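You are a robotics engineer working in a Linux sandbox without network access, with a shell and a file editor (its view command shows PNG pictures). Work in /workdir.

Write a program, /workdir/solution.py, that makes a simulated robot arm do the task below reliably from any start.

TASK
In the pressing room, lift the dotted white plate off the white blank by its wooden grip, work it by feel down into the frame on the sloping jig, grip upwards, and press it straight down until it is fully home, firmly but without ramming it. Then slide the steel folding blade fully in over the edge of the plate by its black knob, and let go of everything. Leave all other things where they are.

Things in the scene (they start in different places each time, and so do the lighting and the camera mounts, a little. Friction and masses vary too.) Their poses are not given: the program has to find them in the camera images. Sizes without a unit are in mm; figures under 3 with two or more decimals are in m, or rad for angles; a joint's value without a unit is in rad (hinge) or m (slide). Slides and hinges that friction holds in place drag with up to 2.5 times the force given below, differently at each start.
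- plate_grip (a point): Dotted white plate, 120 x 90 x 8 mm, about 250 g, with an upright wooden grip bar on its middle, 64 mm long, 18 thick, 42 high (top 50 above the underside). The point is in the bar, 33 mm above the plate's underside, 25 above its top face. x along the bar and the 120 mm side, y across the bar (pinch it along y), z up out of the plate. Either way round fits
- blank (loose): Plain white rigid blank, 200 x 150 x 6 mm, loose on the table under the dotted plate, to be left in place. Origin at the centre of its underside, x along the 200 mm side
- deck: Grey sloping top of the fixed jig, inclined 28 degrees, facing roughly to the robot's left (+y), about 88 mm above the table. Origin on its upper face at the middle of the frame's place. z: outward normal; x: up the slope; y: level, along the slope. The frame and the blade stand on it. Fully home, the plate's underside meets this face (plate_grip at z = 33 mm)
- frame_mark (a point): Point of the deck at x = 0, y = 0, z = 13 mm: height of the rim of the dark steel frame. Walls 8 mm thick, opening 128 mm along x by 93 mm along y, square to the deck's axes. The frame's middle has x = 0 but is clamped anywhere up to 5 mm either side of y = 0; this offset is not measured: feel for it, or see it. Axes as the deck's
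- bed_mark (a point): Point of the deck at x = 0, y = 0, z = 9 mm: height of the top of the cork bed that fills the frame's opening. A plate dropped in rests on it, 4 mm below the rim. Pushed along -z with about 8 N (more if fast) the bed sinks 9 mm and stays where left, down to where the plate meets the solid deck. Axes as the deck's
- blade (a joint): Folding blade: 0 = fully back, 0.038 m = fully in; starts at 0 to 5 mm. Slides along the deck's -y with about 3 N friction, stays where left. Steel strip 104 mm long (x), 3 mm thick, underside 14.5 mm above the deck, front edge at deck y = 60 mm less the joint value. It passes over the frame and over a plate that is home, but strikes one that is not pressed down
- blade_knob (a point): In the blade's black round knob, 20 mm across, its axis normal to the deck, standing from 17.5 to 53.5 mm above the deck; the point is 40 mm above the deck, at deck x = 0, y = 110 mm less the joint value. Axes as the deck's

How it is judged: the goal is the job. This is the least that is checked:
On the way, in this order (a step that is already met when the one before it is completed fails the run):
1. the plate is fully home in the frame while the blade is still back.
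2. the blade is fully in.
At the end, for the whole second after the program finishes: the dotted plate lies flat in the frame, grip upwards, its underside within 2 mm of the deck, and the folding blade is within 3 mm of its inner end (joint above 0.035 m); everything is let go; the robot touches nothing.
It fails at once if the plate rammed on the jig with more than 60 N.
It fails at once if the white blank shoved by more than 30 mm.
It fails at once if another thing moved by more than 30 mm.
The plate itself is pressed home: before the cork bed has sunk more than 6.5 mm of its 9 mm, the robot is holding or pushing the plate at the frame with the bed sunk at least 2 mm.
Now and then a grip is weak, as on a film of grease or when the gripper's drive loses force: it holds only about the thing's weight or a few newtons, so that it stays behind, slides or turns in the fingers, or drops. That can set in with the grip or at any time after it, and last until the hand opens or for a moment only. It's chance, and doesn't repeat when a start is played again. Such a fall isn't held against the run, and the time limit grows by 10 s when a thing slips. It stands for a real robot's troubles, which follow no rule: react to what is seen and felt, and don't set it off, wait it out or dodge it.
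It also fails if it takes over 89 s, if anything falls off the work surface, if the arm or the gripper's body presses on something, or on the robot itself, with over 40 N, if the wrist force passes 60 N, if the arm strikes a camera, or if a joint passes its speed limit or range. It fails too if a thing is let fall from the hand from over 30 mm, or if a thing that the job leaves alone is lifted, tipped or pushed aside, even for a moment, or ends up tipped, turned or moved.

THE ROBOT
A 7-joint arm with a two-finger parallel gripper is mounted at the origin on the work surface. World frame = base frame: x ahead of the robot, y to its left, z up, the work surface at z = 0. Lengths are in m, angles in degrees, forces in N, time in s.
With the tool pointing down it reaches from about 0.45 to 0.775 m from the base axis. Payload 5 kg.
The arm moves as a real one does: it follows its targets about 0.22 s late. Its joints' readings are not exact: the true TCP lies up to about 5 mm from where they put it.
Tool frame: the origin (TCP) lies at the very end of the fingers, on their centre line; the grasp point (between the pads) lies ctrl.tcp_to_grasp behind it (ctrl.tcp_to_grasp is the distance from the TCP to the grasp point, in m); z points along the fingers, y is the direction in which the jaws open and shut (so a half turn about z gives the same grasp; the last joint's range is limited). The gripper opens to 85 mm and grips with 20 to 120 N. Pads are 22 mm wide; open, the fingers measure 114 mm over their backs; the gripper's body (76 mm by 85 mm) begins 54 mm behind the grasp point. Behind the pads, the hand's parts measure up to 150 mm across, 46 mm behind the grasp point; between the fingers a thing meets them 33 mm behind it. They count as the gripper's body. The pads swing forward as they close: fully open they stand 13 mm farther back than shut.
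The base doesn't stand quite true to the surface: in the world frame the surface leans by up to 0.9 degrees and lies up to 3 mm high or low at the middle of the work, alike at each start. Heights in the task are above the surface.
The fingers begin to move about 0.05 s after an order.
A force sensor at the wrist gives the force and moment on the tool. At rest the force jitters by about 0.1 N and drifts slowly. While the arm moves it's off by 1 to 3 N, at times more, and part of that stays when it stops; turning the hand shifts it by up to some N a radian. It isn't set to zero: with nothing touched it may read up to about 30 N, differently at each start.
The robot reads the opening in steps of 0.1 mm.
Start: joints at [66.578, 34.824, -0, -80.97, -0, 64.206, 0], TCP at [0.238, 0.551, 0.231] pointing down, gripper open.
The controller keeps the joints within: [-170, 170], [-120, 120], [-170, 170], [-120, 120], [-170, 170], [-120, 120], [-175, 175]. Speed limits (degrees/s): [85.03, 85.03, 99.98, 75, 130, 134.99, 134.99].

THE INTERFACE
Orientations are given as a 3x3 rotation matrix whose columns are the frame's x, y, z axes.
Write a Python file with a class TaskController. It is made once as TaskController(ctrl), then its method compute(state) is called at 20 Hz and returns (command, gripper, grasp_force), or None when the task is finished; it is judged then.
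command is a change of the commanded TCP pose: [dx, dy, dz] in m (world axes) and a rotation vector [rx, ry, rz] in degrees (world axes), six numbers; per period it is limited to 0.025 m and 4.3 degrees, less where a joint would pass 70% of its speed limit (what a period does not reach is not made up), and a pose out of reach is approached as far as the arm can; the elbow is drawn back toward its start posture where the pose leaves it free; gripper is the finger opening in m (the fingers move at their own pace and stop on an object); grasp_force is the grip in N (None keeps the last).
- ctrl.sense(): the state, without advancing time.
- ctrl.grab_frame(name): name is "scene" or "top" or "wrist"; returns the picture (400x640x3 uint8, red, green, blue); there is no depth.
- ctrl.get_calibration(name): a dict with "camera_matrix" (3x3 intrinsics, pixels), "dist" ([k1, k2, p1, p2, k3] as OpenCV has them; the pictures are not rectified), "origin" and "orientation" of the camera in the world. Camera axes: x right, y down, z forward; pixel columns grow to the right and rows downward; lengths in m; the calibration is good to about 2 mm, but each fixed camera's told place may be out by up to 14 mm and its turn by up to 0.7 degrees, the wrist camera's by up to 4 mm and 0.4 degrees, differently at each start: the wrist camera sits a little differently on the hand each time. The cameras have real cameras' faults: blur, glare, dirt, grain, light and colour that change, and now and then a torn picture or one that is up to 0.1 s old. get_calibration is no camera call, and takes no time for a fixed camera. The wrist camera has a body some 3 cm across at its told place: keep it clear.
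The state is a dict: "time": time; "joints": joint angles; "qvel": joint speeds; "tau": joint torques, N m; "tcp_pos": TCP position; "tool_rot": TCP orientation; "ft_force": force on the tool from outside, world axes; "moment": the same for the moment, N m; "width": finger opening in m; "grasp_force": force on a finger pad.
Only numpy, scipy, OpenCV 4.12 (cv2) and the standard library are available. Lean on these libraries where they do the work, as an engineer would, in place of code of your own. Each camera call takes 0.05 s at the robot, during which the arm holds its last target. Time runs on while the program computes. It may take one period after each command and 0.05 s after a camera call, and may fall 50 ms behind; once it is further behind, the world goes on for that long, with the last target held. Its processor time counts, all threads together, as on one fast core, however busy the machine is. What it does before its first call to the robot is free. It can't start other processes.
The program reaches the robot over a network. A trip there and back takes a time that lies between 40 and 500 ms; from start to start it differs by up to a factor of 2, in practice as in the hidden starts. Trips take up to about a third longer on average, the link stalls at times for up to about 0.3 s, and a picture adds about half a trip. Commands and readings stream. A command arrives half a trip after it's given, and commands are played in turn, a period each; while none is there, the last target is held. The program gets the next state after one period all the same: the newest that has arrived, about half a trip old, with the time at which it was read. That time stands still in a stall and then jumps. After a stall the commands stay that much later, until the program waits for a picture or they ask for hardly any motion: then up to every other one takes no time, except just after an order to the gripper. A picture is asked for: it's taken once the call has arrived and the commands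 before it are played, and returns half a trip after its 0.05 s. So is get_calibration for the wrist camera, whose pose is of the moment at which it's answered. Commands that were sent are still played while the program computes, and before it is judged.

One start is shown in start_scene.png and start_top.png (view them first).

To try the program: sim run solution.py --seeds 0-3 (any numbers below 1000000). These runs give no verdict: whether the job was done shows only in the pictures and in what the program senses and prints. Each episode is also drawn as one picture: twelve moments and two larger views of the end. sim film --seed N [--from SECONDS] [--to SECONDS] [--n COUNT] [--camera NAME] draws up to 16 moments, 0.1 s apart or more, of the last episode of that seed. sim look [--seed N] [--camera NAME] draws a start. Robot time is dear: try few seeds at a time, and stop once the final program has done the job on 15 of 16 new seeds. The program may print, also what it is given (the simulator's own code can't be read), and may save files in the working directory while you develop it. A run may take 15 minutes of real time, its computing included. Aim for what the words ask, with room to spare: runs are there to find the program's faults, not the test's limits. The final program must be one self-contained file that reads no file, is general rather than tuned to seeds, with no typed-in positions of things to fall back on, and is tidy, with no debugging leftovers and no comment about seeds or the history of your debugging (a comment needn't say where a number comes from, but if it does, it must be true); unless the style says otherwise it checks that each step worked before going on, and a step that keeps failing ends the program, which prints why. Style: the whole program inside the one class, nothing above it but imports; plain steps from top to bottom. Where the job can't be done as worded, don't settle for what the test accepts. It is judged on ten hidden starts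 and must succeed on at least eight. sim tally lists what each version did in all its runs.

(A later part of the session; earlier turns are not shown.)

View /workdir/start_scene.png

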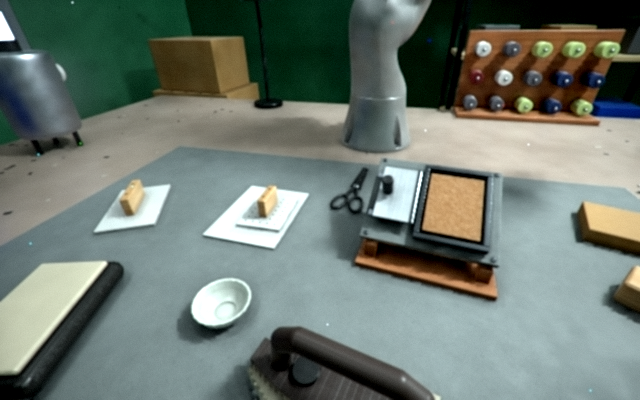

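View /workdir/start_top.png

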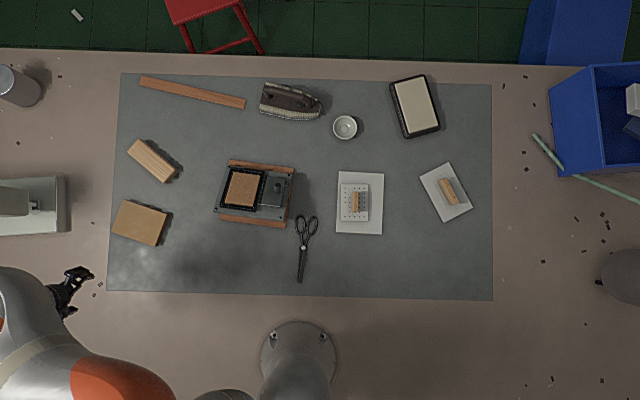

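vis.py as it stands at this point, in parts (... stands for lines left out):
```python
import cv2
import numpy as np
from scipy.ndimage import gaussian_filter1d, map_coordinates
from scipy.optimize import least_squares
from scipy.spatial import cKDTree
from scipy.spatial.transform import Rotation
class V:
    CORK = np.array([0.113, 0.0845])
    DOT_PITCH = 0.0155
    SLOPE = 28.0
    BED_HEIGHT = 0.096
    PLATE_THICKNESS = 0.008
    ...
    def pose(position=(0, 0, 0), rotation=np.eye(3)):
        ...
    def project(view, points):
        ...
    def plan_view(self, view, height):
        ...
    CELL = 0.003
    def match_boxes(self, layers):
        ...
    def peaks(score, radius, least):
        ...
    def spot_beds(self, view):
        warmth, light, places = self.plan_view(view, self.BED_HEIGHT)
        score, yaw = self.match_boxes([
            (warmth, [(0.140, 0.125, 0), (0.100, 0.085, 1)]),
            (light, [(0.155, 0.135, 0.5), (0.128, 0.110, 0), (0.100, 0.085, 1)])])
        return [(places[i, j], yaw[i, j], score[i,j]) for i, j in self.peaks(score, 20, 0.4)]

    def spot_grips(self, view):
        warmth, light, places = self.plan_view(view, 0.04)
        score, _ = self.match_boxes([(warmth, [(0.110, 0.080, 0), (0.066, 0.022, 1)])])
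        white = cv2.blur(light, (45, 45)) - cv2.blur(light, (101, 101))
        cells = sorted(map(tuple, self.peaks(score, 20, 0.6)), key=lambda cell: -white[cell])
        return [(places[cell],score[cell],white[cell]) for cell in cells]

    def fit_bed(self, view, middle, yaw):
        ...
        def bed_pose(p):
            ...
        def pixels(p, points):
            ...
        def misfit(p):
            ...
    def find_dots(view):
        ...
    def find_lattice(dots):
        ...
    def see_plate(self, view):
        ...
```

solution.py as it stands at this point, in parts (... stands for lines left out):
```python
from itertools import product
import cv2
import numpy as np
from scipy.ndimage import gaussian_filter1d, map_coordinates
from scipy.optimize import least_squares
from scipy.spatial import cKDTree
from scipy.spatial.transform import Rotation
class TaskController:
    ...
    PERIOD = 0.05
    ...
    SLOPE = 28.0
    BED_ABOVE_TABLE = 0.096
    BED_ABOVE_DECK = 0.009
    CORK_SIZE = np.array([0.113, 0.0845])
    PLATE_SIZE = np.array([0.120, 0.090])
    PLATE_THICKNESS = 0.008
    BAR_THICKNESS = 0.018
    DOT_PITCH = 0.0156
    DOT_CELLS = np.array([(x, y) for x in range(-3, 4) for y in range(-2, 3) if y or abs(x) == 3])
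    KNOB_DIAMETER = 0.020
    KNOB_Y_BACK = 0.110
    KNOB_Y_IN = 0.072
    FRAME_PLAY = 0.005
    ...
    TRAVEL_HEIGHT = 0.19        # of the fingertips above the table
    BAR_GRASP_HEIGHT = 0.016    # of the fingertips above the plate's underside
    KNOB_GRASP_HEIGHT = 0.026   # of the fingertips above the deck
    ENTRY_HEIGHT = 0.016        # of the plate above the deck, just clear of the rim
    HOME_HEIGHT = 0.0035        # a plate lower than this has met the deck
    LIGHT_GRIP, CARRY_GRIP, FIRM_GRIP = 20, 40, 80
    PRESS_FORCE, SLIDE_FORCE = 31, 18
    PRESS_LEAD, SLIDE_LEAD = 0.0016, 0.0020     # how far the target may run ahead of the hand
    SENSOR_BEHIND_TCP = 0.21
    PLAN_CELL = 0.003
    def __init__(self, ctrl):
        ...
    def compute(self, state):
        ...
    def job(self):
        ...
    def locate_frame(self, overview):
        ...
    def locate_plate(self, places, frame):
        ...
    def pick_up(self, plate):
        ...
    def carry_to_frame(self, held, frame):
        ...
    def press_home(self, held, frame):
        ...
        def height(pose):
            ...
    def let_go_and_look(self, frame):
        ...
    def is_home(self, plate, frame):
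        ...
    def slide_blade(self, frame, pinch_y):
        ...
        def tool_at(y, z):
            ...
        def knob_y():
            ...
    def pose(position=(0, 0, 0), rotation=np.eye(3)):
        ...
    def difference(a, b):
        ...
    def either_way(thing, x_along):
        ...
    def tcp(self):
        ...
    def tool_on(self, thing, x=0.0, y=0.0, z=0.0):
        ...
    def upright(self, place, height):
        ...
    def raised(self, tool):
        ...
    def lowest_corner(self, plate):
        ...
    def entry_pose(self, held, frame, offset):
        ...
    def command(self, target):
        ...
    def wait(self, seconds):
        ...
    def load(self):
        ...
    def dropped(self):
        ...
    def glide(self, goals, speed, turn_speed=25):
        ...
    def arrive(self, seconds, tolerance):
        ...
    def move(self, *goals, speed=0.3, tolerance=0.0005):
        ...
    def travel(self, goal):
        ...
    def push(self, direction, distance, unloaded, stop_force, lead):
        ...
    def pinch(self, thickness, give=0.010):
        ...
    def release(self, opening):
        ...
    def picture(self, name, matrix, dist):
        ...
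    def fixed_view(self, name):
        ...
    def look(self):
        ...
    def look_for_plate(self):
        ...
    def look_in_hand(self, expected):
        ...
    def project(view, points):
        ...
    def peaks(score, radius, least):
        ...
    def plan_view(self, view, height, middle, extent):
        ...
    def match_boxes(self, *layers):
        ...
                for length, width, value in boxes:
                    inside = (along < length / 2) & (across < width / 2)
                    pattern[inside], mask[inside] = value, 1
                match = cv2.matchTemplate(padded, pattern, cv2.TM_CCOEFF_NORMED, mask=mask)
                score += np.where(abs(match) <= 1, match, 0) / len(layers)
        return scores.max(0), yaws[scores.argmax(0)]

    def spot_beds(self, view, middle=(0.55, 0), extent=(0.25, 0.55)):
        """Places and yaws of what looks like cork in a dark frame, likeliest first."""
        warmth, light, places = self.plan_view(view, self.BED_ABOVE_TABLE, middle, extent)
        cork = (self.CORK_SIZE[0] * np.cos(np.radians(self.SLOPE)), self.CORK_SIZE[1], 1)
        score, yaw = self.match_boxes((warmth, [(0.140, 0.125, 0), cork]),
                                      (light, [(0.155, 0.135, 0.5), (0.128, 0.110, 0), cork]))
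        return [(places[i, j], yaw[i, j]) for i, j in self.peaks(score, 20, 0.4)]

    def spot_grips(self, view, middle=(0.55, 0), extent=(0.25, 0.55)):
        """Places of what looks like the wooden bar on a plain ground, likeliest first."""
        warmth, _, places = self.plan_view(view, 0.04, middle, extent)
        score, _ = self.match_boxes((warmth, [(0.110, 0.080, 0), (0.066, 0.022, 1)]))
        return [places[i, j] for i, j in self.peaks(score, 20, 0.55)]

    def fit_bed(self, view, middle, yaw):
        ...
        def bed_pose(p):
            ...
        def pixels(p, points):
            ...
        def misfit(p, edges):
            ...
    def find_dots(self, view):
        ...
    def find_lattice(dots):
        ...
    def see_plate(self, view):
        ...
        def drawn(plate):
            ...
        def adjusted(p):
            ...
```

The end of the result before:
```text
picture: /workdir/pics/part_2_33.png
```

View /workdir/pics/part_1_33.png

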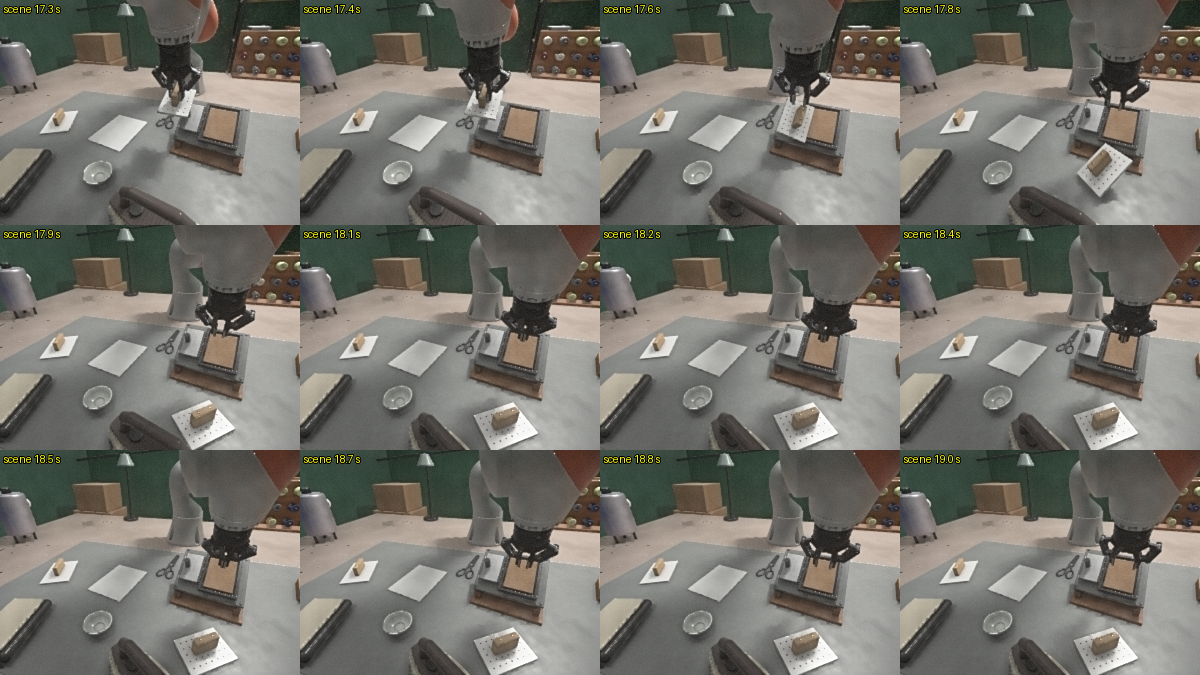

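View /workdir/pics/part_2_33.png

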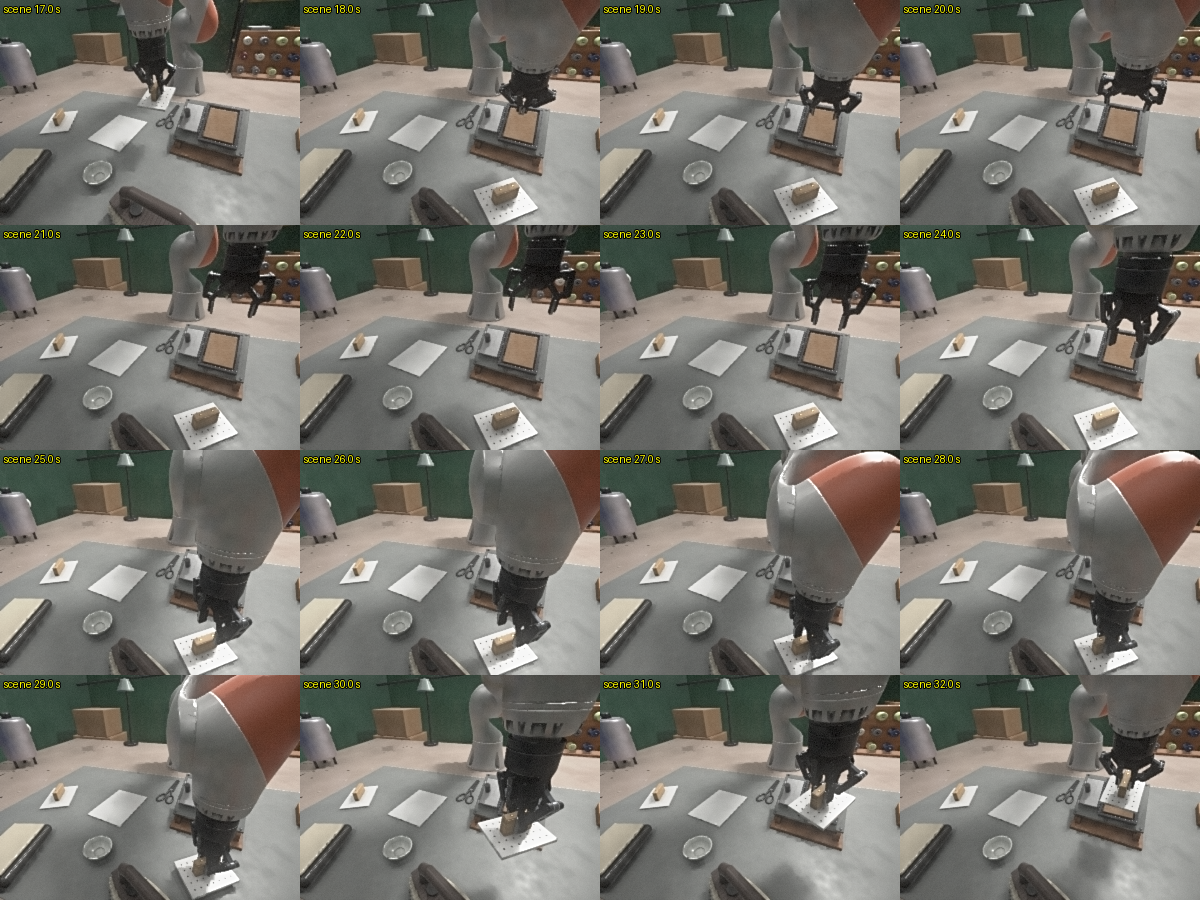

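```bash
cd /workdir; sed -n 1,345p solution.py; awk 'length>110' solution.py; python3 -m pyflakes solution.py 2>&1 | head
```

```text
from itertools import product

import cv2
import numpy as np
from scipy.ndimage import gaussian_filter1d, map_coordinates
from scipy.optimize import least_squares
from scipy.spatial import cKDTree
from scipy.spatial.transform import Rotation


class TaskController:
    """Presses the dotted plate into the jig's frame and slides the folding blade over it.

    The steps are generators that yield one command a period. Poses are 4x4 matrices.
    `frame` is the deck under the frame's middle (x up the slope, y to the blade),
    `plate` the middle of the plate's underside, `held` the plate in the tool's axes.
    """

    PERIOD = 0.05

    # The things (m, degrees). The cork's size and the dots' pitch were measured in pictures.
    SLOPE = 28.0
    BED_ABOVE_TABLE = 0.096
    BED_ABOVE_DECK = 0.009
    CORK_SIZE = np.array([0.113, 0.0845])
    PLATE_SIZE = np.array([0.120, 0.090])
    PLATE_THICKNESS = 0.008
    BAR_THICKNESS = 0.018
    DOT_PITCH = 0.0156
    DOT_CELLS = np.array([(x, y) for x in range(-3, 4) for y in range(-2, 3) if y or abs(x) == 3])
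    KNOB_DIAMETER = 0.020
    KNOB_Y_BACK = 0.110
    KNOB_Y_IN = 0.072
    FRAME_PLAY = 0.005

    # The work (m, N).
    TRAVEL_HEIGHT = 0.19        # of the fingertips above the table
    BAR_GRASP_HEIGHT = 0.016    # of the fingertips above the plate's underside
    KNOB_GRASP_HEIGHT = 0.026   # of the fingertips above the deck
    ENTRY_HEIGHT = 0.016        # of the plate above the deck, just clear of the rim
    HOME_HEIGHT = 0.0035        # a plate lower than this has met the deck
    LIGHT_GRIP, CARRY_GRIP, FIRM_GRIP = 20, 40, 80
    PRESS_FORCE, SLIDE_FORCE = 31, 18
    PRESS_LEAD, SLIDE_LEAD = 0.0016, 0.0020     # how far the target may run ahead of the hand
    SENSOR_BEHIND_TCP = 0.21
    PLAN_CELL = 0.003

    def __init__(self, ctrl):
        self.ctrl = ctrl
        self.state = ctrl.sense()
        self.start = self.target = self.tcp()
        wrist = ctrl.get_calibration("wrist")
        self.wrist_matrix = wrist["camera_matrix"]
        self.wrist_dist = wrist["dist"]
        self.wrist_mount = np.linalg.inv(self.start) @ self.pose(wrist["origin"], wrist["orientation"])
        self.opening, self.grip = 0.085, self.LIGHT_GRIP
        self.carrying = False
        self.steps = self.job()

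    def compute(self, state):
        self.state = state
        try:
            return next(self.steps, None)
        except RuntimeError as reason:
            print(f"Giving up at {self.state['time']:.1f} s: {reason}")
            return None

    # ------------------------------------------------------------------ the job

    def job(self):
        overview = self.fixed_view("top")
        frame = yield from self.locate_frame(overview)
        plate = yield from self.locate_plate(self.spot_grips(overview), frame)

        for _ in range(5):
            held = yield from self.pick_up(plate)
            if held is not None:
                held = yield from self.carry_to_frame(held, frame)
            if held is not None:
                yield from self.press_home(held, frame)
            plate = yield from self.let_go_and_look(frame)
            if held is not None and self.is_home(plate, frame):
                break
            print("The plate is not home: taking it again.")
        else:
            raise RuntimeError("the plate could not be pressed home")

        yield from self.slide_blade(frame, pinch_y=held[1, 3])
        print(f"Done at {self.state['time']:.1f} s: the plate is home and the blade is in.")

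    def locate_frame(self, overview):
        """Find the cork bed from above, then measure it close up, square to the deck."""
        for (place, _), height in product(self.spot_beds(overview)[:2], (0.23, 0.26)):
            yield from self.move(self.upright(place[:2], height))
            view = yield from self.look()
            # Only the perspective tells which end of the bed is the high one: try both.
            fits = [self.fit_bed(view, middle, yaw + half_turn)
                    for middle, yaw in self.spot_beds(view, place[:2], (0.12, 0.12))[:2]
                    for half_turn in (0, np.pi)]
            bed, share = max(fits, key=lambda fit: fit[1], default=(None, 0))
            if share < 0.7:
                continue
            # Glare or dirt may hide an edge from one spot and not from the next.
            for x, least_share in (0.04, 0.9), (0.025, 0.8), (0.055, 0.7):
                yield from self.move(self.tool_on(bed, x=x, z=0.05))
                view = yield from self.look()
                close, share = self.fit_bed(view, bed[:3, 3], np.arctan2(bed[1, 0], bed[0, 0]))
                if share > least_share:
                    return close @ self.pose([0, 0, -self.BED_ABOVE_DECK])
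        raise RuntimeError("the frame's cork bed was not found")

    def locate_plate(self, places, frame):
        """Look at likely places until the dots are seen; failing that, survey the table anew."""
        for _ in range(2):
            for place in places[:3]:
                by_jig = np.linalg.norm(place[:2] - frame[:2, 3]) < 0.25
                yield from self.travel(self.upright(place[:2], 0.22 if by_jig else 0.11))
                plate = yield from self.look_for_plate()
                if plate is not None:
                    return plate
            yield from self.travel(self.start)
            places = self.spot_grips(self.fixed_view("top"))
        raise RuntimeError("the dotted plate was not found lying grip upwards")

    def pick_up(self, plate):
        """Pinch the bar and lift a little. Returns `held`, or None if the plate didn't follow."""
        if plate[2, 2] < np.cos(np.radians(50)):
            raise RuntimeError("the plate lies too steeply to be taken by its grip")
        self.opening = 0.05
        plate = self.either_way(plate, x_along=-plate[:3, 3])
        above = self.tool_on(plate, z=0.07)
        if np.linalg.norm(above[:2, 3] - self.target[:2, 3]) > 0.08:
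            yield from self.travel(above)
        else:
            yield from self.move(above)
        closer = yield from self.look_for_plate()
        if closer is not None:
            plate = self.either_way(closer, x_along=plate[:3, 0])
        grasp = self.tool_on(plate, z=self.BAR_GRASP_HEIGHT)
        yield from self.move(grasp, speed=0.08)
        if not (yield from self.pinch(self.BAR_THICKNESS)):
            return None

        lift = 0.015
        self.grip, self.carrying = self.CARRY_GRIP, True
        yield from self.move(self.tool_on(plate, z=self.BAR_GRASP_HEIGHT + lift), speed=0.05)
        expected = np.linalg.inv(grasp) @ plate
        held = yield from self.look_in_hand(expected)
        if held is None:
            return None
        slip = self.difference(expected, held)
        if abs(slip[2]) < 0.003 and np.linalg.norm(slip[3:5]) < 4:
            return held
        print("The plate slips in the fingers: setting it down.")
        clearance = self.lowest_corner(np.linalg.inv(plate) @ self.target @ held)
        yield from self.move(self.target @ self.pose([0, 0, max(clearance - 0.002, 0)]), speed=0.04,
                             tolerance=0.002)
        return None

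    def carry_to_frame(self, held, frame):
        """Bring the plate over the frame. Returns `held` as it is now, or None if it was lost."""
        yield from self.move(self.raised(self.target), self.tool_on(frame, z=0.10),
                             self.tool_on(frame, z=0.064), speed=0.22)
        return (yield from self.look_in_hand(held))

    def press_home(self, held, frame):
        """Feel the plate down into the frame, stepping off the rim if it catches, and press."""
        def height(pose):
            return (np.linalg.inv(frame) @ pose)[2, 3]

        normal = frame[:3, 2]
        offset = np.zeros(2)
        for tries_left in range(4, -1, -1):
            yield from self.move(self.entry_pose(held, frame, offset), speed=0.05, tolerance=0.001)
            self.grip = self.FIRM_GRIP
            yield from self.wait(0.3)
            # Should the bar slide in the fingers, their tips go on to press on the plate itself.
            felt = yield from self.push(-normal, height(self.target) - 0.001, self.load(),
                                        self.PRESS_FORCE, self.PRESS_LEAD)
            if felt is None or height(self.tcp() @ held) < self.HOME_HEIGHT:
                return
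            seen = yield from self.look_in_hand(held)
            if (seen is None or height(self.tcp() @ seen) < self.HOME_HEIGHT
                    or abs(seen[2, 3] - held[2, 3]) > 0.004 or not tries_left):
                return

            # The moment about the plate's middle tells which edge stands on the rim.
            force, moment = felt @ frame[:3, :3]
            moment += np.cross([0, 0, self.SENSOR_BEHIND_TCP + held[2, 3]], force)
            contact = np.array([-moment[1], moment[0]]) / force[2]
            axis = np.argmax(abs(contact) / self.PLATE_SIZE)
            offset[axis] -= np.sign(contact[axis]) * (0.003, 0.0015)[axis]
            print("The plate caught on the rim: stepping aside.")
            yield from self.move(self.pose(0.008 * normal) @ self.target, speed=0.03, tolerance=0.001)
            held = yield from self.look_in_hand(held)
            if held is None:
                return

    def let_go_and_look(self, frame):
        """Open the hand, back off, and return where the plate lies now."""
        self.carrying = False
        lost = self.state["width"] < self.BAR_THICKNESS / 2
        yield from self.release(0.05)
        if not lost or self.target[2, 3] < 0.1:
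            yield from self.move(self.target @ self.pose([0, 0, -0.055]), speed=0.12)
        plate = yield from self.look_for_plate()
        if plate is None:
            self.opening = 0.085
            places = [self.target[:3, 3], frame[:3, 3] + 0.2 * frame[:3, 2]]
            plate = yield from self.locate_plate(places, frame)
        return plate

    def is_home(self, plate, frame):
        local = np.linalg.inv(frame) @ plate
        return (np.all(abs(local[:3, 3]) < [0.008, 0.005, self.HOME_HEIGHT])
                and local[2, 2] > np.cos(np.radians(3)))

    def slide_blade(self, frame, pinch_y):
        """Take the knob between the pads and slide it until its stop is felt.

        pinch_y: where along the tool's y the camera sees a thing that is pinched."""
        def tool_at(y, z):
            return self.tool_on(frame, y=y - pinch_y, z=z)

        def knob_y():
            pinched = np.linalg.inv(frame) @ self.tcp() @ [0, pinch_y, 0, 1]
            return pinched[1] + (self.state["width"] - self.KNOB_DIAMETER) / 2

        # Closing short of the knob draws it inward, never against its back stop.
        y = self.KNOB_Y_BACK - self.FRAME_PLAY - 0.002
        before_stop = self.KNOB_Y_IN + self.FRAME_PLAY + 0.003
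        self.opening = 0.062
        yield from self.move(tool_at(y, 0.075))
        for _ in range(4):
            yield from self.move(tool_at(y, self.KNOB_GRASP_HEIGHT), speed=0.08)
            felt, unloaded = None, self.load()
            if (yield from self.pinch(self.KNOB_DIAMETER, give=0.026)):
                self.grip = self.CARRY_GRIP
                yield from self.move(tool_at(min(y, before_stop), self.KNOB_GRASP_HEIGHT),
                                     speed=0.025, tolerance=0.002)
                felt = yield from self.push(-frame[:3, 1], 0.018, unloaded,
                                            self.SLIDE_FORCE, self.SLIDE_LEAD)
            y = knob_y()
            yield from self.release(max(0.042, self.state["width"] + 0.008))
            if felt is not None and abs(y - self.KNOB_Y_IN) < self.FRAME_PLAY + 0.003:
                yield from self.move(self.target @ self.pose([0, 0, -0.07]), speed=0.12)
                return
            print("The blade is not in: taking the knob again.")
            y = np.clip(y, self.KNOB_Y_IN - self.FRAME_PLAY, self.KNOB_Y_BACK - self.FRAME_PLAY)
        raise RuntimeError("the blade could not be slid to its stop")

    # ------------------------------------------------------------------ poses

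    @staticmethod
    def pose(position=(0, 0, 0), rotation=np.eye(3)):
        pose = np.eye(4)
        pose[:3, :3], pose[:3, 3] = rotation, position
        return pose

    @staticmethod
    def difference(a, b):
        """Shift and rotation vector (degrees) that lead from pose a to pose b."""
        turn = Rotation.from_matrix(b[:3, :3] @ a[:3, :3].T).as_rotvec(degrees=True)
        return np.r_[b[:3, 3] - a[:3, 3], turn]

    @staticmethod
    def either_way(thing, x_along):
        """The pose or its half turn about z, whichever has its x more along `x_along`."""
        return thing if thing[:2, 0] @ x_along[:2] > 0 else thing @ np.diag([-1, -1, 1, 1])

    def tcp(self):
        return self.pose(self.state["tcp_pos"], self.state["tool_rot"])

    def tool_on(self, thing, x=0.0, y=0.0, z=0.0):
        """The tool pointing down a thing's z, its jaws along the thing's y."""
        return thing @ self.pose([x, y, z], np.diag([-1, 1, -1]))

    def upright(self, place, height):
        """The tool pointing down, as near above a place as it reaches."""
        radius = np.linalg.norm(place)
        return self.pose([*place / radius * np.clip(radius, 0.45, 0.72), height], np.diag([1, -1, -1]))

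    def raised(self, tool):
        return self.pose([0, 0, max(self.TRAVEL_HEIGHT - tool[2, 3], 0)]) @ tool

    def lowest_corner(self, plate):
        return plate[2, 3] - abs(plate[2, :2]) @ self.PLATE_SIZE / 2

    def entry_pose(self, held, frame, offset):
        """The tool's pose that holds the plate square, just above the frame's opening."""
        tool = np.linalg.inv(held)
        # A plate that has swung far between the pads is left to swing back on the bed.
        swing = Rotation.from_matrix(tool[:3, :3] @ np.diag([-1, 1, -1])).as_rotvec(degrees=True)[1]
        excess = swing - np.clip(swing, -8, 8)
        pivot = self.pose([0, 0, -self.ctrl.tcp_to_grasp / 2])
        swung = self.pose(rotation=Rotation.from_euler("y", -excess, degrees=True).as_matrix())
        tool = tool @ pivot @ swung @ np.linalg.inv(pivot)
        return frame @ self.pose([*offset, self.ENTRY_HEIGHT - self.lowest_corner(tool @ held)]) @ tool

    # ------------------------------------------------------------------ moving

    def command(self, target):
        change, self.target = self.difference(self.target, target), target
        return change, self.opening, self.grip

    def wait(self, seconds):
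        for _ in range(round(seconds / self.PERIOD)):
            yield self.command(self.target)

    def load(self):
        return np.array([self.state["ft_force"], self.state["moment"]])

    def dropped(self):
        return self.carrying and self.state["width"] < self.BAR_THICKNESS / 2

    def glide(self, goals, speed, turn_speed=25):
        """Stream a smooth path through the goals; it ends early if the plate is dropped."""
        origin = self.target
        points = np.array([self.difference(origin, goal) for goal in (origin, *goals)])
        legs = np.diff(points, axis=0)
        seconds = np.maximum(np.linalg.norm(legs[:, :3], axis=1) / speed,
                             np.linalg.norm(legs[:, 3:], axis=1) / turn_speed)
        times = np.r_[0, np.cumsum(seconds + 1e-6)]
        clock = np.arange(-0.2, times[-1] + 0.25, self.PERIOD)
        path = np.column_stack([np.interp(clock, times, column) for column in points.T])
        for point in gaussian_filter1d(path, 2, axis=0, mode="nearest", radius=4)[1:]:
            if self.dropped():
                return
            turn = Rotation.from_rotvec(point[3:], degrees=True).as_matrix()
            yield self.command(self.pose(origin[:3, 3] + point[:3], turn @ origin[:3, :3]))

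    def arrive(self, seconds, tolerance):
        """Wait until the hand is within `tolerance` (and 0.2 degrees per mm of it) of its target."""
        for _ in range(round(seconds / self.PERIOD)):
            error = self.difference(self.tcp(), self.target)
            if np.linalg.norm(error[:3]) < tolerance and np.linalg.norm(error[3:]) < 200 * tolerance:
                return True
            yield self.command(self.target)
        return False

    def move(self, *goals, speed=0.3, tolerance=0.0005):
        """Move through the goals and stop at the last, making up what speed limits cut off."""
        for _ in range(3):
            yield from self.glide(goals, speed)
            if (yield from self.arrive(2.0, tolerance)):
                              loss="soft_l1", f_scale=0.15, x_scale=[0.05, 0.05, 0.05, 1, 1, 1], max_nfev=30).x
```

```bash
cd /workdir; python3 - <<'E'
s=open('solution.py').read()
def rep(a,b,n=1):
    global s
    assert s.count(a)>=1,a
    s=s.replace(a,b)
rep('''                              loss="soft_l1", f_scale=0.15, x_scale=[0.05, 0.05, 0.05, 1, 1, 1], max_nfev=30).x''','''                              loss="soft_l1", f_scale=0.15, x_scale=[0.05, 0.05, 0.05, 1, 1, 1],
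                              max_nfev=30).x''')
rep("    PLAN_CELL = 0.003\n","""    REACH_MIDDLE, REACH_EXTENT = (0.55, 0), (0.25, 0.55)    # the part of the table that is searched
    PLAN_CELL = 0.003
""")
rep("middle=(0.55, 0), extent=(0.25, 0.55)):\n        \"\"\"Places and","middle=REACH_MIDDLE, extent=REACH_EXTENT):\n        \"\"\"Places and")
rep("def spot_grips(self, view, middle=(0.55, 0), extent=(0.25, 0.55)):","def spot_grips(self, view):")
rep("self.plan_view(view, 0.04, middle, extent)","self.plan_view(view, 0.04, self.REACH_MIDDLE, self.REACH_EXTENT)")
rep("    SENSOR_BEHIND_TCP = 0.21\n","    SENSOR_BEHIND_TCP = 0.21    # the point about which the wrist's moment is given\n")
rep('''"""Open the hand, back off, and return where the plate lies now."""''','''"""Open the hand, back off unless it is empty and high up, and find where the plate lies."""''')
open('solution.py','w').write(s)
E
cat > swing.py <<'E'
def inject(s,r):
    if s.phase=='carry' and not s.fired and (np.linalg.inv(s.fr)@s.tcp())[2,3]<0.0655 and abs(s.target[1,3]-s.fr[1,3])<0.02: s.fired=s.state['time']; s.log('INJECT')
    if s.fired and s.state['time']-s.fired<DUR: return r[0],OPEN,r[2]
    return r
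E
(cat solution.py dbg.py swing.py; echo "DUR=0.1;OPEN=0.024") > dev.py; sim run dev.py --seeds 34 | tee log
(cat solution.py dbg.py; cat <<'E'
_cf=TaskController.carry_to_frame
def cf(s,h,f):
    h=yield from _cf(s,h,f)
    if not s.fired:
        s.fired=1;s.log('INJECT');s.opening=0.024;yield from s.wait(0.4);s.opening=0;yield from s.wait(0.8)
        h=yield from s.look_in_hand(h)
    return h
TaskController.carry_to_frame=cf
E
) > dev.py; sim run dev.py --seeds 35 | tee -a log
```

```text
seed 34: ran (62.03 s, 1.2 s of it while the program computed)
  peaks (forces smoothed over 0.04 s; joint_speed as a share of its limit): {'wrist_N': 35.26, 'joint_speed': 0.67}
  printed:
    d/v551255.pkl lat 0.05
    5.0 bed [490.22 202.23  98.62] [-175.52  -28.81   -0.15] 1.0
    7.5 bed [490.86 202.68 100.81] [-175.4   -27.38   -0.4 ] 1.0
    10.6 pick [ 531.68 -162.92    6.39] [-154.2    -0.07   -0.18]
    16.3 held [ 0.17 -2.68 15.85] [179.97   0.19 179.98]
    19.6 INJECT
    The plate has left the fingers.
    20.0 held None
    22.1 NO PLATE 7
    22.4 NO PLATE 8
    The plate is not home: taking it again.
    24.6 pick [686.31 212.04   0.69] [-167.13   -0.27   -0.3 ]
    33.6 held [ 0.17 -2.6  15.86] [179.99   0.39 179.98]
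    36.8 held [ 0.24 -2.59 15.86] [ 179.97    0.24 -179.98]
    36.8 entry offset [0. 0.]
    43.6 push 5.2s tcp [-0.18  2.53 15.48] median F 7.4 w 17.0 [ 2.52  0.27 36.93  0.23 -0.84 -0.06]
    45.6 in frame [-3.78  0.38 -0.49] [ 0.08 -0.69  0.37]
    53.1 push 2.5s tcp [-0.18 75.7  26.33] median F 0.4 w 18.8 [-0.01 26.49  8.52  5.33  0.02 -0.08]
    Done at 54.9 s: the plate is home and the blade is in.
    54.9 AUDIT
seed 34 drawn, picture: /workdir/pics/film_25_34.png
1 run
seed 35: ran (59.65 s, 1.25 s of it while the program computed)
  peaks (forces smoothed over 0.04 s; joint_speed as a share of its limit): {'wrist_N': 37.77, 'joint_speed': 0.52}
  printed:
    d/v916550.pkl lat 0.05
    5.1 bed [ 491.98 -206.54   94.15] [-166.53  -28.21   -0.3 ] 1.0
    7.7 bed [ 491.46 -207.81   96.11] [-166.71  -27.91   -0.6 ] 1.0
    10.9 pick [523.   204.61   4.68] [-143.83    0.05   -0.48]
    16.9 held [ 0.17 -0.26 15.82] [179.9    0.1  179.86]
    20.8 held [ 0.26 -0.29 15.87] [179.87   0.26 179.77]
    20.8 INJECT
    The plate has left the fingers.
    21.9 held None
    22.8 NO PLATE 7
    23.1 NO PLATE 8
    The plate is not home: taking it again.
    25.6 pick [ 669.99 -179.7    -4.05] [-155.3     0.79   -1.1 ]
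    31.8 held [ 0.01 -0.29 15.84] [179.93   0.07 179.84]
    35.1 held [ 0.08 -0.28 15.79] [179.88   0.18 179.76]
    35.1 entry offset [0. 0.]
    41.7 push 5.0s tcp [-0.1   0.4  15.23] median F 7.1 w 17.1 [ 4.65  0.48 38.34 -1.17 -1.67  0.12]
    43.7 in frame [-3.91 -0.47 -0.62] [-0.   -0.08 -0.26]
    50.7 push 1.9s tcp [-0.28 75.97 26.5 ] median F 0.4 w 18.9 [-5.93 26.45  4.1   5.08  1.13 -0.04]
    Done at 52.5 s: the plate is home and the blade is in.
    52.5 AUDIT
seed 35 drawn, picture: /workdir/pics/film_26_35.png
1 run
```

```bash
cd /workdir; sim run solution.py --seeds 100-103; sim run solution.py --seeds 104-107
```

```text
seed 100: ran (39.08 s, 1.05 s of it while the program computed)
  peaks (forces smoothed over 0.04 s; joint_speed as a share of its limit): {'wrist_N': 34.39, 'joint_speed': 0.42}
  printed:
    Done at 37.7 s: the plate is home and the blade is in.
seed 101: ran (39.95 s, 1.11 s of it while the program computed)
  peaks (forces smoothed over 0.04 s; joint_speed as a share of its limit): {'wrist_N': 37.03, 'joint_speed': 0.45}
  printed:
    Done at 38.5 s: the plate is home and the blade is in.
seed 102: ran (46.15 s, 1.03 s of it while the program computed)
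  peaks (forces smoothed over 0.04 s; joint_speed as a share of its limit): {'wrist_N': 35.76, 'joint_speed': 0.38}
  printed:
    The plate slips in the fingers: setting it down.
    The plate is not home: taking it again.
    Done at 44.7 s: the plate is home and the blade is in.
seed 103: ran (36.48 s, 1.09 s of it while the program computed)
  peaks (forces smoothed over 0.04 s; joint_speed as a share of its limit): {'wrist_N': 33.56, 'joint_speed': 0.51}
  printed:
    Done at 35.1 s: the plate is home and the blade is in.
seed 100 drawn, picture: /workdir/pics/film_30_100.png
seed 101 drawn, picture: /workdir/pics/film_30_101.png
seed 102 drawn, picture: /workdir/pics/film_30_102.png
seed 103 drawn, picture: /workdir/pics/film_30_103.png
4 run
seed 104: ran (40.45 s, 1.02 s of it while the program computed)
  peaks (forces smoothed over 0.04 s; joint_speed as a share of its limit): {'wrist_N': 33.47, 'joint_speed': 0.43}
  printed:
    Done at 39.0 s: the plate is home and the blade is in.
seed 105: ran (40.38 s, 0.97 s of it while the program computed)
  peaks (forces smoothed over 0.04 s; joint_speed as a share of its limit): {'wrist_N': 34.06, 'joint_speed': 0.51}
  printed:
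    Done at 38.9 s: the plate is home and the blade is in.
seed 106: ran (39.69 s, 1.02 s of it while the program computed)
  peaks (forces smoothed over 0.04 s; joint_speed as a share of its limit): {'wrist_N': 32.8, 'joint_speed': 0.56}
  printed:
    Done at 38.3 s: the plate is home and the blade is in.
seed 107: ran (41.26 s, 1.09 s of it while the program computed)
  peaks (forces smoothed over 0.04 s; joint_speed as a share of its limit): {'wrist_N': 34.91, 'joint_speed': 0.45}
  printed:
    Done at 39.8 s: the plate is home and the blade is in.
seed 104 drawn, picture: /workdir/pics/film_34_104.png
seed 105 drawn, picture: /workdir/pics/film_34_105.png
seed 106 drawn, picture: /workdir/pics/film_34_106.png
seed 107 drawn, picture: /workdir/pics/film_34_107.png
4 run
```

```bash
cd /workdir; sim run solution.py --seeds 108-111; sim run solution.py --seeds 112-115; python3 -c "
import cv2,glob,numpy as np
ims=[]
for s in range(100,116):
    im=cv2.imread(glob.glob(f'pics/film_*_{s}.png')[0])[675:];im=cv2.resize(im,None,fx=.75,fy=.75,interpolation=cv2.INTER_AREA);cv2.putText(im,str(s),(5,40),0,.8,(0,255,255),2);ims.append(im)
for k in 0,1: cv2.imwrite(f'm{k}.png',np.vstack([np.hstack(ims[i:i+2]) for i in range(8*k,8*k+8,2)]))"
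```

View /workdir/m0.png

View /workdir/m1.png

```text
seed 108: ran (38.18 s, 0.98 s of it while the program computed)
  peaks (forces smoothed over 0.04 s; joint_speed as a share of its limit): {'wrist_N': 34.59, 'joint_speed': 0.49}
  printed:
    Done at 36.8 s: the plate is home and the blade is in.
seed 109: ran (37.32 s, 0.95 s of it while the program computed)
  peaks (forces smoothed over 0.04 s; joint_speed as a share of its limit): {'wrist_N': 34.74, 'joint_speed': 0.45}
  printed:
    Done at 35.9 s: the plate is home and the blade is in.
seed 110: ran (39.48 s, 1.02 s of it while the program computed)
  peaks (forces smoothed over 0.04 s; joint_speed as a share of its limit): {'wrist_N': 36.23, 'joint_speed': 0.46}
  printed:
    Done at 38.1 s: the plate is home and the blade is in.
seed 111: ran (40.44 s, 1.04 s of it while the program computed)
  peaks (forces smoothed over 0.04 s; joint_speed as a share of its limit): {'wrist_N': 36.74, 'joint_speed': 0.4}
  printed:
    Done at 39.0 s: the plate is home and the blade is in.
seed 108 drawn, picture: /workdir/pics/film_38_108.png
seed 109 drawn, picture: /workdir/pics/film_38_109.png
seed 110 drawn, picture: /workdir/pics/film_38_110.png
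seed 111 drawn, picture: /workdir/pics/film_38_111.png
4 run
seed 112: ran (39.0 s, 1.08 s of it while the program computed)
  peaks (forces smoothed over 0.04 s; joint_speed as a share of its limit): {'wrist_N': 36.59, 'joint_speed': 0.35}
  printed:
    Done at 37.6 s: the plate is home and the blade is in.
seed 113: ran (37.04 s, 1.07 s of it while the program computed)
  peaks (forces smoothed over 0.04 s; joint_speed as a share of its limit): {'wrist_N': 36.99, 'joint_speed': 0.39}
  printed:
    Done at 35.6 s: the plate is home and the blade is in.
seed 114: ran (39.88 s, 1.06 s of it while the program computed)
  peaks (forces smoothed over 0.04 s; joint_speed as a share of its limit): {'wrist_N': 33.87, 'joint_speed': 0.47}
  printed:
    Done at 38.5 s: the plate is home and the blade is in.
seed 115: ran (44.18 s, 1.03 s of it while the program computed)
  peaks (forces smoothed over 0.04 s; joint_speed as a share of its limit): {'wrist_N': 38.19, 'joint_speed': 0.47}
  printed:
    The plate slips in the fingers: setting it down.
    The plate is not home: taking it again.
    Done at 42.8 s: the plate is home and the blade is in.
seed 112 drawn, picture: /workdir/pics/film_42_112.png
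seed 113 drawn, picture: /workdir/pics/film_42_113.png
seed 114 drawn, picture: /workdir/pics/film_42_114.png
seed 115 drawn, picture: /workdir/pics/film_42_115.png
4 run
```

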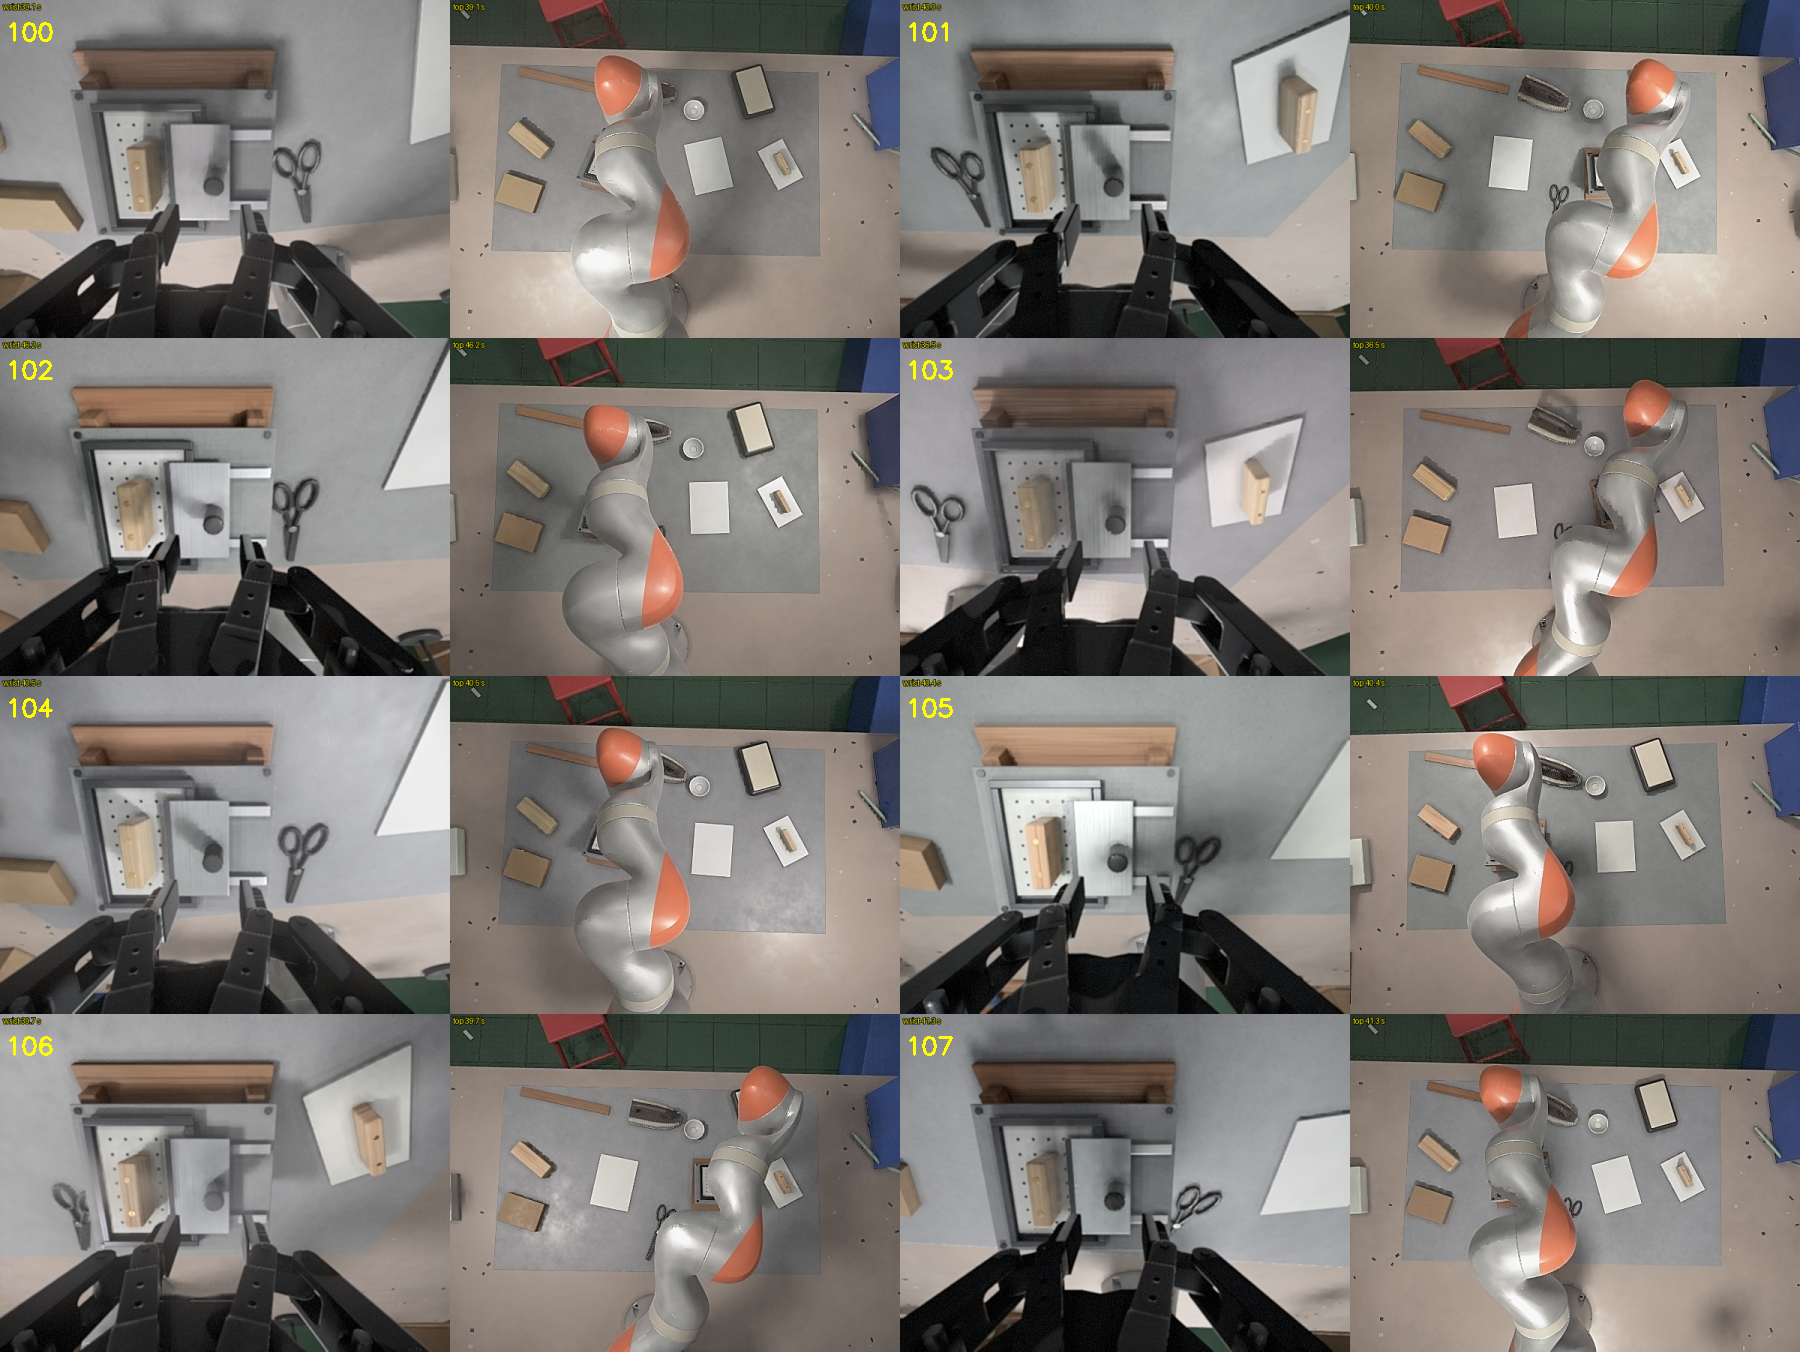

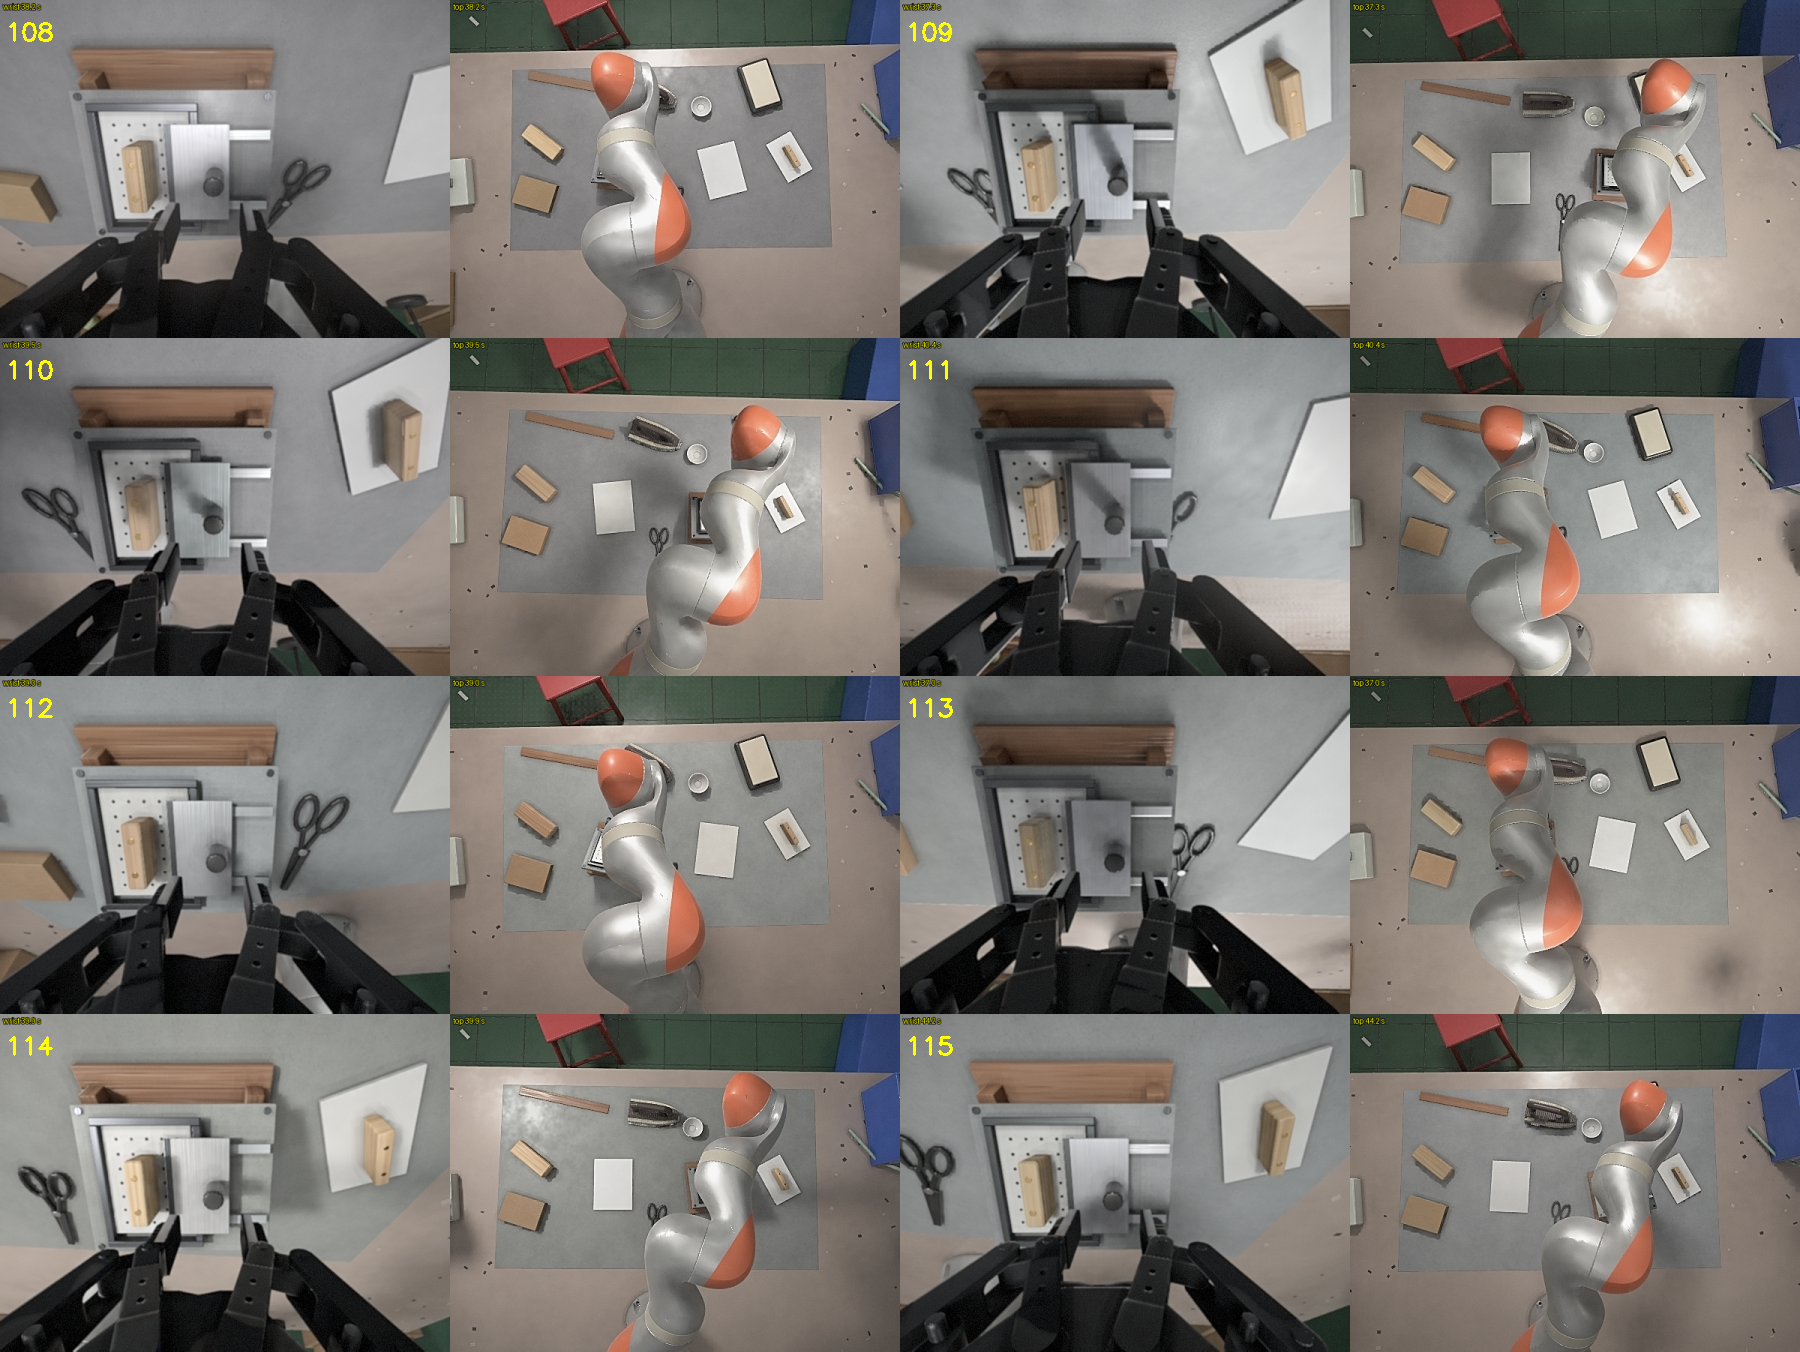

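```bash
cd /workdir; sim tally | tail -30; rm -rf dev.py old.py exp.py probe.py vis.py t?.py meas.py tr.py drop.py knob.py swing.py show.py m*.png audit.png log __pycache__; ls; grep -n "open(\|pickle\|seed" solution.py
```

```text
versions 1-4: 7 runs
version 5, dev.py: 1 runs, on seeds 3; peak wrist force 2 N, highest fall 0 mm, largest shift of a thing to be left alone 0 mm
version 6, dev.py: 1 runs, on seeds 6; peak wrist force 35 N, highest fall 0 mm, largest shift of a thing to be left alone 0 mm
version 7, dev.py: 1 runs, on seeds 4; peak wrist force 34 N, highest fall 127 mm, largest shift of a thing to be left alone 0 mm
version 8, dev.py: 1 runs, on seeds 5; peak wrist force 37 N, highest fall 64 mm, largest shift of a thing to be left alone 10 mm
version 9, dev.py: 5 runs, on seeds 3,11-14; peak wrist force 38 N, highest fall 0 mm, largest shift of a thing to be left alone 0 mm
version 10, dev.py: 4 runs, on seeds 1,20-22; peak wrist force 37 N, highest fall 0 mm, largest shift of a thing to be left alone 0 mm
version 11, dev.py: 1 runs, on seeds 30; peak wrist force 37 N, highest fall 52 mm, largest shift of a thing to be left alone 0 mm
version 12, dev.py: 1 runs, on seeds 31; peak wrist force 34 N, highest fall 0 mm, largest shift of a thing to be left alone 0 mm
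version 13, dev.py: 2 runs, on seeds 32-33; peak wrist force 36 N, highest fall 53 mm, largest shift of a thing to be left alone 47 mm
version 14, dev.py: 1 runs, on seeds 34; peak wrist force 35 N, highest fall 21 mm, largest shift of a thing to be left alone 0 mm
version 15, dev.py: 1 runs, on seeds 35; peak wrist force 38 N, highest fall 25 mm, largest shift of a thing to be left alone 3 mm
version 16, solution.py as it stands: 16 runs, on seeds 100-115; peak wrist force 38 N, highest fall 0 mm, largest shift of a thing to be left alone 0 mm
audit.py
d
dbg.py
pics
solution.py
start_scene.png
start_top.png
560:        for seed, *near in cKDTree(dots).query(dots, 5)[1][:50]:
561:            steps = dots[near] - dots[seed]
567:            cells = (dots - dots[seed]) @ np.linalg.inv(basis if np.linalg.det(basis) < 0 else basis[::-1])
```

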